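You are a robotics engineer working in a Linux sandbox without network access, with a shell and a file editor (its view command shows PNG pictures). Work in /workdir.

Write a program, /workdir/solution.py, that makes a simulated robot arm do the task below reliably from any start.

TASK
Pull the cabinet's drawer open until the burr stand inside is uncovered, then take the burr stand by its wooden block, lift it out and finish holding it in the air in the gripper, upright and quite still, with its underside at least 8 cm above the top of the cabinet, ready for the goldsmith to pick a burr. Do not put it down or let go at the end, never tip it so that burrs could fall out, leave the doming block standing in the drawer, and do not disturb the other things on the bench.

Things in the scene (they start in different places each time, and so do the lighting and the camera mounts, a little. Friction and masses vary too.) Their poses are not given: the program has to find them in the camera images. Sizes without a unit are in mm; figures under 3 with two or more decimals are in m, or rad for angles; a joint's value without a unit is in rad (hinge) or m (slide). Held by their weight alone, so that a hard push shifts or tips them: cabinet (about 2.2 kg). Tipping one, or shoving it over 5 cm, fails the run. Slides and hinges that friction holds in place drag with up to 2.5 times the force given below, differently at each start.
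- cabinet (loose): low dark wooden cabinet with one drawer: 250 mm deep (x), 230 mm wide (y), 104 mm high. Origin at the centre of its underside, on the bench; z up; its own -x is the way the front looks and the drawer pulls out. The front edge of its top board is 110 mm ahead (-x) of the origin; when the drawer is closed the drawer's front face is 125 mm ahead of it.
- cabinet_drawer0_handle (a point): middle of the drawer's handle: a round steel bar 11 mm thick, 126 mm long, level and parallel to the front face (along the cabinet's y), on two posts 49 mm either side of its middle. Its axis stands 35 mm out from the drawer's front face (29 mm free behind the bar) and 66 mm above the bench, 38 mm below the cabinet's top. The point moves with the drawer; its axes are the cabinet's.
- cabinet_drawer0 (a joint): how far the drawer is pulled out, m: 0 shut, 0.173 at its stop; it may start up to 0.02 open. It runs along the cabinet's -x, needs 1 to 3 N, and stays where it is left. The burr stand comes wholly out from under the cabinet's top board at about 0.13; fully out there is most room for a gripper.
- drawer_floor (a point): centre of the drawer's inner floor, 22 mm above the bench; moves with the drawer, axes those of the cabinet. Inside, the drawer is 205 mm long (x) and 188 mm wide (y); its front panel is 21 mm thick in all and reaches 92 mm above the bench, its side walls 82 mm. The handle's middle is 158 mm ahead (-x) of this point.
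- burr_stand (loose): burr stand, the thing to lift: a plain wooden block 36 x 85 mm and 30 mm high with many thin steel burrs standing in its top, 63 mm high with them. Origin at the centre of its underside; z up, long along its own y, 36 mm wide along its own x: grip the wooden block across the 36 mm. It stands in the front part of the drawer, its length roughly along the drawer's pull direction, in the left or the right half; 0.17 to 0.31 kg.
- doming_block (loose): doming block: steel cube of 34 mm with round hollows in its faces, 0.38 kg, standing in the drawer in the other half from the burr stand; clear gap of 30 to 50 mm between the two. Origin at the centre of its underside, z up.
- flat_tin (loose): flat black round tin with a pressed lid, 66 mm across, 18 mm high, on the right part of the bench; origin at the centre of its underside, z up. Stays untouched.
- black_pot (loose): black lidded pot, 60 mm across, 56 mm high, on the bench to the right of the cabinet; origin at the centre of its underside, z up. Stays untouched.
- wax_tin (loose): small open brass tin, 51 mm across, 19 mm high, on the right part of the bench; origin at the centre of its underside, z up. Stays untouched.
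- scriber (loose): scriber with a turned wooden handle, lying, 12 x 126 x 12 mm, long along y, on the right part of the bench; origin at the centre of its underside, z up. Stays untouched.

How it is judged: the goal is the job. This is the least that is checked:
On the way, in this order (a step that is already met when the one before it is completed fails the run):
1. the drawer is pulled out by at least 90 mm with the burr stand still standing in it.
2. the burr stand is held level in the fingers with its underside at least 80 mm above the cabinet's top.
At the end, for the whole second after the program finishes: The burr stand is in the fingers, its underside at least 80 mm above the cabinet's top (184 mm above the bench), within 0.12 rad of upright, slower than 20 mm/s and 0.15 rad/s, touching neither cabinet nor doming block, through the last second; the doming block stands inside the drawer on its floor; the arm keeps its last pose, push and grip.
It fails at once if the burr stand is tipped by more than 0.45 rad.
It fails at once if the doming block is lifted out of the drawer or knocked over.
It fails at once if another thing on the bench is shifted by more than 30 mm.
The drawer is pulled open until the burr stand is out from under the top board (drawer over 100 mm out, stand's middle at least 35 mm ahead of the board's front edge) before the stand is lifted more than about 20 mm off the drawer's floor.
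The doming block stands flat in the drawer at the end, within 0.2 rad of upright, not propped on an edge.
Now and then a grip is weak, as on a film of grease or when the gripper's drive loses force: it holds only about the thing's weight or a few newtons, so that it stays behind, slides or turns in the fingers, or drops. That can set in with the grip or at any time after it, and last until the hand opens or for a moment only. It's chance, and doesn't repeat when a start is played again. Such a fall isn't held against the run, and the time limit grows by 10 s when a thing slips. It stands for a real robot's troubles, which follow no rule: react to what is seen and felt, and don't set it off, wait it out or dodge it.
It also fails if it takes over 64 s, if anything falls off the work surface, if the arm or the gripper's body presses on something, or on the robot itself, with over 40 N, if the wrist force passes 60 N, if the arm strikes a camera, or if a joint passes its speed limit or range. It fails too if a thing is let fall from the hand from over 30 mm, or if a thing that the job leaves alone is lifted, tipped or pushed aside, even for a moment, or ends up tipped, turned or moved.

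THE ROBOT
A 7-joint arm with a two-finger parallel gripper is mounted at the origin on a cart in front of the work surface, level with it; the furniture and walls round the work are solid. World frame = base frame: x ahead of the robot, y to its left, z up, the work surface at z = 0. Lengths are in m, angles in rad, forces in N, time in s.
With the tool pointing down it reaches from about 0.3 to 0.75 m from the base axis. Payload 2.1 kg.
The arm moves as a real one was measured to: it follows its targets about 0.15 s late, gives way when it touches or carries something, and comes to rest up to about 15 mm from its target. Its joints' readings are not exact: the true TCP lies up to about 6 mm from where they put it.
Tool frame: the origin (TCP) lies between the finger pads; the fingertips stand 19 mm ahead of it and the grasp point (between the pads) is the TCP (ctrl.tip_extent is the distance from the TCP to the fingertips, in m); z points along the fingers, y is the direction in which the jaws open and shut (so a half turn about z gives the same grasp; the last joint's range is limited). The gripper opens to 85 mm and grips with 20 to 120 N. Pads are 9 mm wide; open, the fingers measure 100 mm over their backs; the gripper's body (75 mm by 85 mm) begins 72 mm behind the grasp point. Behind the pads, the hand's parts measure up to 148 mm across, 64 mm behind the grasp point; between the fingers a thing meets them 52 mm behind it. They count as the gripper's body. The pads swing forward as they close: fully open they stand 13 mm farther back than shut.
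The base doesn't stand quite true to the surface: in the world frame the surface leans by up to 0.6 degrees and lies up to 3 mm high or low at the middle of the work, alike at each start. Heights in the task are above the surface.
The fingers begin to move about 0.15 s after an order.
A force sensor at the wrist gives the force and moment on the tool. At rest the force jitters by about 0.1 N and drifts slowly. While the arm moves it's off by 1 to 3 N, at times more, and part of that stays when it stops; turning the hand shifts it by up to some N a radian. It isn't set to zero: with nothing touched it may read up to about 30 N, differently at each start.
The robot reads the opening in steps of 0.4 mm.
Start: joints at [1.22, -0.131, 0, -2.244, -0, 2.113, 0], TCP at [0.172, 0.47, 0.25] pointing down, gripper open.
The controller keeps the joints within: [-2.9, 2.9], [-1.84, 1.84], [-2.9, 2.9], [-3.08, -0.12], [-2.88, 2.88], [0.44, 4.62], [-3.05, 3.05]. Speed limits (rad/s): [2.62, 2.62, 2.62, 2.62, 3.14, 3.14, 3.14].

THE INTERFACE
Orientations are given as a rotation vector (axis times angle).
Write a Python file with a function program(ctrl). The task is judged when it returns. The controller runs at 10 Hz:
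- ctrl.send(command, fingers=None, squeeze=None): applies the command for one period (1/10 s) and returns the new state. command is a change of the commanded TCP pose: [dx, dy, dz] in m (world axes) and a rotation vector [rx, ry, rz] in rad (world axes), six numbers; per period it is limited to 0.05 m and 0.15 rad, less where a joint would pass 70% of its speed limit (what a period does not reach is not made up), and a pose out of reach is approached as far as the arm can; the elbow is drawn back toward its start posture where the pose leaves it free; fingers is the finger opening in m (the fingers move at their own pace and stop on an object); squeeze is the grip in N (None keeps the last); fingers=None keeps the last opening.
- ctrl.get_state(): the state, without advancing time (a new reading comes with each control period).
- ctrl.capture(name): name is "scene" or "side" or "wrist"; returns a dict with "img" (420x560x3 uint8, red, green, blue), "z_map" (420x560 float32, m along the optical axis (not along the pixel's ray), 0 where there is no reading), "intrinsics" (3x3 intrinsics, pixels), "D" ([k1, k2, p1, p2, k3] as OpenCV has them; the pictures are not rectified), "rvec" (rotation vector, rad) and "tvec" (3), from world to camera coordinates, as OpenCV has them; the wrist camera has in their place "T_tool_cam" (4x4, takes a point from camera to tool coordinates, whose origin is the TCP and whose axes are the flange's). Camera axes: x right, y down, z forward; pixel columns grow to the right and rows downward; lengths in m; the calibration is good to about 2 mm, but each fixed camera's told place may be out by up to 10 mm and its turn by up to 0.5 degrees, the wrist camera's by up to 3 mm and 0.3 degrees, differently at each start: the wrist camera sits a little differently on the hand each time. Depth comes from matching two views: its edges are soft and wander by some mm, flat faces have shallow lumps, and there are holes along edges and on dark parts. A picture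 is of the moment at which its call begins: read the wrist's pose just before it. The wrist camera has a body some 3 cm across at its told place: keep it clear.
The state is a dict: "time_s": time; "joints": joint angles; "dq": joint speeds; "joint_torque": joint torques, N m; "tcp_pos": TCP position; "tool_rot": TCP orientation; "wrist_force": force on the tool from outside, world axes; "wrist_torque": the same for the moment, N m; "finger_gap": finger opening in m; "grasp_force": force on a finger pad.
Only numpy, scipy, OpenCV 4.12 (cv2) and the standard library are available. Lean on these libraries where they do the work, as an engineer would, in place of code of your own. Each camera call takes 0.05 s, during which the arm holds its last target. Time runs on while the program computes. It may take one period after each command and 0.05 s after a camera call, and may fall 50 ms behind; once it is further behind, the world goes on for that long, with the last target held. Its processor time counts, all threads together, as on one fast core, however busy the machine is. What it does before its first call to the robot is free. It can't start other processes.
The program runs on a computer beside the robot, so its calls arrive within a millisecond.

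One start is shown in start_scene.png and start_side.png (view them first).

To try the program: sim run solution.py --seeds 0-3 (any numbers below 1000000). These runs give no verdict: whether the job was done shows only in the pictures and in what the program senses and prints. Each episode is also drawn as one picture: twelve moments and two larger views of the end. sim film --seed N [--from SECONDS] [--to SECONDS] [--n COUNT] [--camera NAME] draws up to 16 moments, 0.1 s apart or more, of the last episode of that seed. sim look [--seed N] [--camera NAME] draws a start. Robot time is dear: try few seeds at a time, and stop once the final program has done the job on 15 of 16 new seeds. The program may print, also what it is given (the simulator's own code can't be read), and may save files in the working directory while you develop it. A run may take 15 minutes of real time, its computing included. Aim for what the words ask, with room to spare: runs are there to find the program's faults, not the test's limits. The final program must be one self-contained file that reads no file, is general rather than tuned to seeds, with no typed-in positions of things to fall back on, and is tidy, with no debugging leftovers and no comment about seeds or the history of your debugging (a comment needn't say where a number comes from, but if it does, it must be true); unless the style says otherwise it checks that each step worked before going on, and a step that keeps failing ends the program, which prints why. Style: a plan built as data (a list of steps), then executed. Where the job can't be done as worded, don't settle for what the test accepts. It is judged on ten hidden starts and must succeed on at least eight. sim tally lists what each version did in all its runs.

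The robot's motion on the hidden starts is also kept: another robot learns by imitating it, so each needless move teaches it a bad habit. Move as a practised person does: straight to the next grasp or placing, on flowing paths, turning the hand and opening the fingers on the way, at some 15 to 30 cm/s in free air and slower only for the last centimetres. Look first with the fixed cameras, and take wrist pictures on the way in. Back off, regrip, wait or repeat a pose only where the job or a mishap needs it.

View /workdir/start_scene.png

View /workdir/start_side.png

```bash
cd /workdir; ls -la; sim --help; sim run --help; sim film --help; sim look --help; python3 -c "import matplotlib; print(matplotlib.__version__)"; nproc
```

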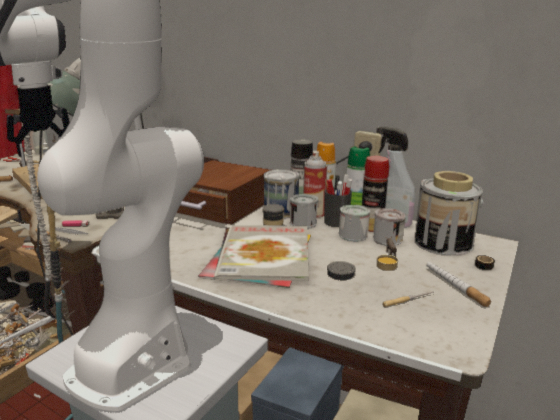

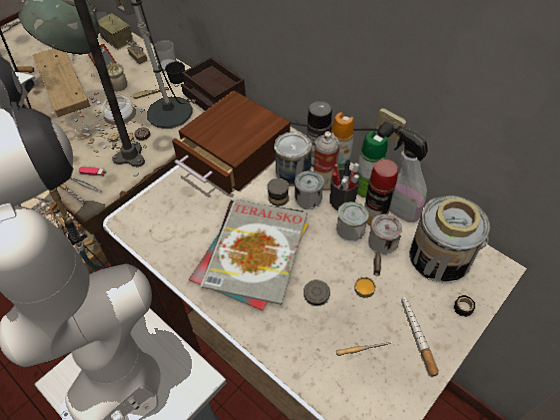

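```text
total 756
drwxr-xr-x  3 agent agent   4096 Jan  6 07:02 .
drwxr-xr-x 23 root  root    4096 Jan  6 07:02 ..
drwxr-xr-x  2 agent agent   4096 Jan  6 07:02 pics
-rw-r--r--  1 agent agent 362196 Jan  1  1970 start_scene.png
-rw-r--r--  1 agent agent 394810 Jan  1  1970 start_side.png
usage: sim [-h] {run,look,film,tally} ...

positional arguments:
  {run,look,film,tally}

options:
  -h, --help            show this help message and exit
usage: sim run [-h] [--seeds SEEDS] [--film] program

positional arguments:
  program

options:
  -h, --help     show this help message and exit
  --seeds SEEDS
  --film
usage: sim film [-h] [--seed SEED] [--from START] [--to STOP] [--n N]
                [--camera CAMERA]

options:
  -h, --help       show this help message and exit
  --seed SEED
  --from START
  --to STOP
  --n N
  --camera CAMERA
usage: sim look [-h] [--seed SEED] [--camera CAMERA]

options:
  -h, --help       show this help message and exit
  --seed SEED
  --camera CAMERA
4
Traceback (most recent call last):
  File "<string>", line 1, in <module>
    import matplotlib; print(matplotlib.__version__)
    ^^^^^^^^^^^^^^^^^
ModuleNotFoundError: No module named 'matplotlib'
```

```bash
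cd /workdir; mkdir -p data; cat > grab.py <<'E'
import pickle, time, numpy as np
def program(ctrl):
    s=ctrl.get_state()
    d={n:ctrl.capture(n) for n in ("scene","side","wrist")}
    d['state']=s
    print(s, ctrl.tip_extent, [a for a in dir(ctrl) if not a.startswith('_')])
    for n in ("scene","side","wrist"):
        print(n,{k:v for k,v in d[n].items() if k not in('img','z_map')})
    pickle.dump(d,open('data/start_%d.pkl'%int(time.time()*1000),'wb'))
E
sim run grab.py --seeds 0-5; ls data pics
```

```text
seed 0: ran (1.52 s, 0.07 s of it while the program computed)
  peaks (forces smoothed over 0.04 s; joint_speed as a share of its limit): {'wrist_N': 0.03, 'joint_speed': 0.0}
  printed:
    {'time_s': 0.0, 'joints': array([ 1.21999512e+00, -1.31903025e-01,  9.20964673e-06, -2.24570936e+00,
            3.42047207e-08,  2.11269680e+00,  8.96074219e-06]), 'dq': array([-0.0015401 , -0.00042782, -0.00109714,  0.0001701 ,  0.00064739,
            0.00222551,  0.00054686]), 'joint_torque': array([ -0.16175958, -26.26875293,  -0.23682146,  23.51926482,
             0.67672663,   2.49716742,   0.07092143]), 'tcp_pos': array([0.1715825 , 0.46889871, 0.24979631]), 'tool_rot': array([ 2.57448239e+00,  1.79934525e+00, -1.42717289e-03]), 'wrist_force': array([  6.00485229,  11.60115715, -19.43575426]), 'wrist_torque': array([ 0.28634957, -0.36243699, -0.1296418 ]), 'grasp_force': 0.0, 'finger_gap': 0.085376} 0.019 ['IKError', 'capture', 'get_state', 'send', 'tip_extent']
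    scene {'intrinsics': array([[491.95575095,   0.        , 282.64641775],
           [  0.        , 491.95575095, 214.94514924],
           [  0.        ,   0.        ,   1.        ]]), 'D': array([-0.16865682,  0.        ,  0.        ,  0.        ,  0.        ]), 'rvec': array([ 1.71401823, -1.06073105,  0.67445797]), 'tvec': array([-0.24536058,  0.25075872,  0.83344797])}
    side {'intrinsics': array([[505.83159071,   0.        , 284.98685006],
           [  0.        , 505.83159071, 214.98522812],
           [  0.        ,   0.        ,   1.        ]]), 'D': array([-0.03409567,  0.        ,  0.        ,  0.        ,  0.        ]), 'rvec': array([ 2.28475661, -1.0377676 ,  0.33057579]), 'tvec': array([-0.34806973,  0.37071086,  1.11676425])}
    wrist {'intrinsics': array([[458.7131262 ,   0.        , 274.03736851],
           [  0.        , 458.7131262 , 198.42578243],
           [  0.        ,   0.        ,   1.        ]]), 'D': array([-0.05514122,  0.        ,  0.        ,  0.        ,  0.        ]), 'T_tool_cam': array([[ 4.85674451e-04,  9.59889321e-01,  2.80378771e-01,
            -7.83084795e-02],
           [-9.99999801e-01,  5.79214363e-04, -2.50758382e-04,
             2.36244431e-02],
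           [-4.03099704e-04, -2.80378593e-01,  9.59889411e-01,
            -1.51471791e-01],
           [ 0.00000000e+00,  0.00000000e+00,  0.00000000e+00,
             1.00000000e+00]])}
seed 1: ran (1.62 s, 0.17 s of it while the program computed)
  peaks (forces smoothed over 0.04 s; joint_speed as a share of its limit): {'wrist_N': 0.03, 'joint_speed': 0.0}
  printed:
    {'time_s': 0.0, 'joints': array([ 1.22000093e+00, -1.31897701e-01,  1.10867711e-06, -2.24571514e+00,
            1.67513592e-06,  2.11271216e+00, -2.52089128e-06]), 'dq': array([-1.33266918e-03,  9.89824507e-05,  1.60923267e-03,  1.39726475e-03,
            8.25455761e-04,  1.14876787e-03,  9.53261861e-04]), 'joint_torque': array([ -0.15381641, -26.20964816,  -0.20840763,  23.58962245,
             0.72937642,   2.5198678 ,   0.06999601]), 'tcp_pos': array([0.17158368, 0.46889987, 0.24979234]), 'tool_rot': array([ 2.57447849e+00,  1.79935864e+00, -1.42392217e-03]), 'wrist_force': array([  1.74413422, -11.01706293,  -5.0106211 ]), 'wrist_torque': array([-0.12152173,  0.03305687, -0.13028789]), 'grasp_force': 0.0, 'finger_gap': 0.085376} 0.019 ['IKError', 'capture', 'get_state', 'send', 'tip_extent']
    scene {'intrinsics': array([[491.95575095,   0.        , 282.64641775],
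           [  0.        , 491.95575095, 214.94514924],
           [  0.        ,   0.        ,   1.        ]]), 'D': array([-0.16865682,  0.        ,  0.        ,  0.        ,  0.        ]), 'rvec': array([ 1.73113855, -1.03342276,  0.69349794]), 'tvec': array([-0.24286179,  0.25365827,  0.80936907])}
    side {'intrinsics': array([[505.83159071,   0.        , 284.98685006],
           [  0.        , 505.83159071, 214.98522812],
           [  0.        ,   0.        ,   1.        ]]), 'D': array([-0.03409567,  0.        ,  0.        ,  0.        ,  0.        ]), 'rvec': array([ 2.3222147 , -1.03368493,  0.32732847]), 'tvec': array([-0.36608078,  0.35712332,  1.13589705])}
    wrist {'intrinsics': array([[458.7131262 ,   0.        , 274.03736851],
           [  0.        , 458.7131262 , 198.42578243],
           [  0.        ,   0.        ,   1.        ]]), 'D': array([-0.05514122,  0.        ,  0.        ,  0.        ,  0.        ]), 'T_tool_cam': array([[ 4.85674451e-04,  9.59889321e-01,  2.80378771e-01,
            -7.83087106e-02],
           [-9.99999801e-01,  5.79214363e-04, -2.50758382e-04,
             2.36274410e-02],
           [-4.03099704e-04, -2.80378593e-01,  9.59889411e-01,
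            -1.51469531e-01],
           [ 0.00000000e+00,  0.00000000e+00,  0.00000000e+00,
             1.00000000e+00]])}
seed 2: ran (1.54 s, 0.09 s of it while the program computed)
  peaks (forces smoothed over 0.04 s; joint_speed as a share of its limit): {'wrist_N': 0.03, 'joint_speed': 0.0}
  printed:
    {'time_s': 0.0, 'joints': array([ 1.22000875e+00, -1.31897502e-01,  4.84469999e-06, -2.24570990e+00,
           -4.64476298e-06,  2.11271682e+00,  1.35036544e-06]), 'dq': array([ 0.00076269,  0.00066496,  0.00092776, -0.00086405,  0.00065034,
            0.00042497,  0.00051477]), 'joint_torque': array([-1.62825858e-01, -2.62638996e+01, -2.96744404e-01,  2.35186201e+01,
            6.92919014e-01,  2.50117878e+00,  6.99026394e-03]), 'tcp_pos': array([0.17158064, 0.46890463, 0.24979506]), 'tool_rot': array([ 2.57446926e+00,  1.79937310e+00, -1.40611463e-03]), 'wrist_force': array([ -0.44843237,  -4.23325973, -16.66788636]), 'wrist_torque': array([ 0.14477133,  0.23171738, -0.06396682]), 'grasp_force': 0.0, 'finger_gap': 0.085376} 0.019 ['IKError', 'capture', 'get_state', 'send', 'tip_extent']
    scene {'intrinsics': array([[491.95575095,   0.        , 282.64641775],
           [  0.        , 491.95575095, 214.94514924],
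           [  0.        ,   0.        ,   1.        ]]), 'D': array([-0.16865682,  0.        ,  0.        ,  0.        ,  0.        ]), 'rvec': array([ 1.73907494, -1.03479229,  0.69597982]), 'tvec': array([-0.2492015 ,  0.24196615,  0.83937382])}
    side {'intrinsics': array([[505.83159071,   0.        , 284.98685006],
           [  0.        , 505.83159071, 214.98522812],
           [  0.        ,   0.        ,   1.        ]]), 'D': array([-0.03409567,  0.        ,  0.        ,  0.        ,  0.        ]), 'rvec': array([ 2.28746316, -0.99645623,  0.33172645]), 'tvec': array([-0.35773685,  0.40348018,  1.11981195])}
    wrist {'intrinsics': array([[458.7131262 ,   0.        , 274.03736851],
           [  0.        , 458.7131262 , 198.42578243],
           [  0.        ,   0.        ,   1.        ]]), 'D': array([-0.05514122,  0.        ,  0.        ,  0.        ,  0.        ]), 'T_tool_cam': array([[ 4.85674451e-04,  9.59889321e-01,  2.80378771e-01,
            -7.83095854e-02],
           [-9.99999801e-01,  5.79214363e-04, -2.50758382e-04,
             2.36265182e-02],
           [-4.03099704e-04, -2.80378593e-01,  9.59889411e-01,
            -1.51469013e-01],
           [ 0.00000000e+00,  0.00000000e+00,  0.00000000e+00,
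             1.00000000e+00]])}
seed 3: ran (1.45 s)
  peaks (forces smoothed over 0.04 s; joint_speed as a share of its limit): {'wrist_N': 0.03, 'joint_speed': 0.0}
  printed:
    {'time_s': 0.0, 'joints': array([ 1.22000312e+00, -1.31898548e-01, -9.57153501e-07, -2.24571056e+00,
            9.49324343e-06,  2.11270910e+00,  3.18206386e-06]), 'dq': array([ 2.22408258e-05,  9.44919940e-04, -2.02277205e-04, -5.33773233e-04,
           -3.69042964e-05, -7.91080891e-04,  3.29786542e-04]), 'joint_torque': array([ -0.1028191 , -26.23865986,  -0.26588645,  23.46464252,
             0.6913824 ,   2.53548468,   0.08233143]), 'tcp_pos': array([0.17158254, 0.46890144, 0.2497946 ]), 'tool_rot': array([ 2.57449292e+00,  1.79935033e+00, -1.42714549e-03]), 'wrist_force': array([ 5.46284111, -0.03933101,  0.47624173]), 'wrist_torque': array([ 0.00063425, -0.07521288, -0.04269261]), 'grasp_force': 0.0, 'finger_gap': 0.085376} 0.019 ['IKError', 'capture', 'get_state', 'send', 'tip_extent']
    scene {'intrinsics': array([[491.95575095,   0.        , 282.64641775],
           [  0.        , 491.95575095, 214.94514924],
           [  0.        ,   0.        ,   1.        ]]), 'D': array([-0.16865682,  0.        ,  0.        ,  0.        ,  0.        ]), 'rvec': array([ 1.75883106, -0.99428964,  0.70621305]), 'tvec': array([-0.23998198,  0.24781892,  0.82885455])}
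    side {'intrinsics': array([[505.83159071,   0.        , 284.98685006],
           [  0.        , 505.83159071, 214.98522812],
           [  0.        ,   0.        ,   1.        ]]), 'D': array([-0.03409567,  0.        ,  0.        ,  0.        ,  0.        ]), 'rvec': array([ 2.32120663, -0.96200648,  0.36144219]), 'tvec': array([-0.37355287,  0.3603202 ,  1.12800088])}
    wrist {'intrinsics': array([[458.7131262 ,   0.        , 274.03736851],
           [  0.        , 458.7131262 , 198.42578243],
           [  0.        ,   0.        ,   1.        ]]), 'D': array([-0.05514122,  0.        ,  0.        ,  0.        ,  0.        ]), 'T_tool_cam': array([[ 4.85674451e-04,  9.59889321e-01,  2.80378771e-01,
            -7.83096519e-02],
           [-9.99999801e-01,  5.79214363e-04, -2.50758382e-04,
             2.36247383e-02],
           [-4.03099704e-04, -2.80378593e-01,  9.59889411e-01,
            -1.51470092e-01],
           [ 0.00000000e+00,  0.00000000e+00,  0.00000000e+00,
             1.00000000e+00]])}
seed 4: ran (1.45 s)
  peaks (forces smoothed over 0.04 s; joint_speed as a share of its limit): {'wrist_N': 0.03, 'joint_speed': 0.0}
  printed:
    {'time_s': 0.0, 'joints': array([ 1.22000230e+00, -1.31897457e-01,  3.20437738e-06, -2.24570591e+00,
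            2.88686129e-06,  2.11270871e+00, -9.42348807e-06]), 'dq': array([-0.00053171, -0.00047027, -0.00057357,  0.00050465,  0.00050714,
           -0.00021213,  0.00032611]), 'joint_torque': array([-1.41615080e-01, -2.63117334e+01, -2.87485254e-01,  2.35294593e+01,
            6.64494898e-01,  2.57898903e+00, -7.32786236e-03]), 'tcp_pos': array([0.17158281, 0.46890314, 0.24979616]), 'tool_rot': array([ 2.57447286e+00,  1.79937334e+00, -1.41748418e-03]), 'wrist_force': array([-13.57608734,  -1.11967941,  -4.11564293]), 'wrist_torque': array([ 0.02082297,  0.41863037, -0.14684758]), 'grasp_force': 0.0, 'finger_gap': 0.085376} 0.019 ['IKError', 'capture', 'get_state', 'send', 'tip_extent']
    scene {'intrinsics': array([[491.95575095,   0.        , 282.64641775],
           [  0.        , 491.95575095, 214.94514924],
           [  0.        ,   0.        ,   1.        ]]), 'D': array([-0.16865682,  0.        ,  0.        ,  0.        ,  0.        ]), 'rvec': array([ 1.75805444, -1.04820983,  0.69415351]), 'tvec': array([-0.24336464,  0.25097785,  0.82715325])}
    side {'intrinsics': array([[505.83159071,   0.        , 284.98685006],
           [  0.        , 505.83159071, 214.98522812],
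           [  0.        ,   0.        ,   1.        ]]), 'D': array([-0.03409567,  0.        ,  0.        ,  0.        ,  0.        ]), 'rvec': array([ 2.30829581, -1.0088258 ,  0.35465371]), 'tvec': array([-0.37335808,  0.37515213,  1.12883318])}
    wrist {'intrinsics': array([[458.7131262 ,   0.        , 274.03736851],
           [  0.        , 458.7131262 , 198.42578243],
           [  0.        ,   0.        ,   1.        ]]), 'D': array([-0.05514122,  0.        ,  0.        ,  0.        ,  0.        ]), 'T_tool_cam': array([[ 4.85674451e-04,  9.59889321e-01,  2.80378771e-01,
            -7.83080797e-02],
           [-9.99999801e-01,  5.79214363e-04, -2.50758382e-04,
             2.36291930e-02],
           [-4.03099704e-04, -2.80378593e-01,  9.59889411e-01,
            -1.51469199e-01],
           [ 0.00000000e+00,  0.00000000e+00,  0.00000000e+00,
             1.00000000e+00]])}
seed 5: ran (1.45 s)
  peaks (forces smoothed over 0.04 s; joint_speed as a share of its limit): {'wrist_N': 0.03, 'joint_speed': 0.0}
  printed:
    {'time_s': 0.0, 'joints': array([ 1.22000356e+00, -1.31903616e-01,  1.69394861e-06, -2.24571942e+00,
            3.99034646e-06,  2.11270141e+00, -1.11828618e-05]), 'dq': array([-0.00081734, -0.00109776,  0.00050902,  0.00014799,  0.00058836,
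           -0.00171706, -0.00049633]), 'joint_torque': array([ -0.11696262, -26.32608897,  -0.23331478,  23.43743694,
             0.6538293 ,   2.4865002 ,   0.0950412 ]), 'tcp_pos': array([0.17158029, 0.46889658, 0.24979239]), 'tool_rot': array([ 2.57446589e+00,  1.79937028e+00, -1.43737621e-03]), 'wrist_force': array([  2.67961232, -13.65433607,  -2.66084143]), 'wrist_torque': array([-0.80612317, -0.26733533,  0.57380343]), 'grasp_force': 0.0, 'finger_gap': 0.085376} 0.019 ['IKError', 'capture', 'get_state', 'send', 'tip_extent']
    scene {'intrinsics': array([[491.95575095,   0.        , 282.64641775],
           [  0.        , 491.95575095, 214.94514924],
           [  0.        ,   0.        ,   1.        ]]), 'D': array([-0.16865682,  0.        ,  0.        ,  0.        ,  0.        ]), 'rvec': array([ 1.71007294, -1.03833401,  0.70107838]), 'tvec': array([-0.23296159,  0.26827034,  0.80639872])}
    side {'intrinsics': array([[505.83159071,   0.        , 284.98685006],
           [  0.        , 505.83159071, 214.98522812],
           [  0.        ,   0.        ,   1.        ]]), 'D': array([-0.03409567,  0.        ,  0.        ,  0.        ,  0.        ]), 'rvec': array([ 2.31038386, -0.96833305,  0.31212959]), 'tvec': array([-0.35195932,  0.37326882,  1.12824261])}
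    wrist {'intrinsics': array([[458.7131262 ,   0.        , 274.03736851],
           [  0.        , 458.7131262 , 198.42578243],
           [  0.        ,   0.        ,   1.        ]]), 'D': array([-0.05514122,  0.        ,  0.        ,  0.        ,  0.        ]), 'T_tool_cam': array([[ 4.85674451e-04,  9.59889321e-01,  2.80378771e-01,
            -7.83096720e-02],
           [-9.99999801e-01,  5.79214363e-04, -2.50758382e-04,
             2.36243869e-02],
           [-4.03099704e-04, -2.80378593e-01,  9.59889411e-01,
            -1.51470297e-01],
           [ 0.00000000e+00,  0.00000000e+00,  0.00000000e+00,
             1.00000000e+00]])}
6 run
data:
start_1799218995642.pkl
start_1799218996436.pkl
start_1799218997080.pkl
start_1799218997361.pkl
start_1799219003311.pkl
start_1799219003849.pkl

pics:
```

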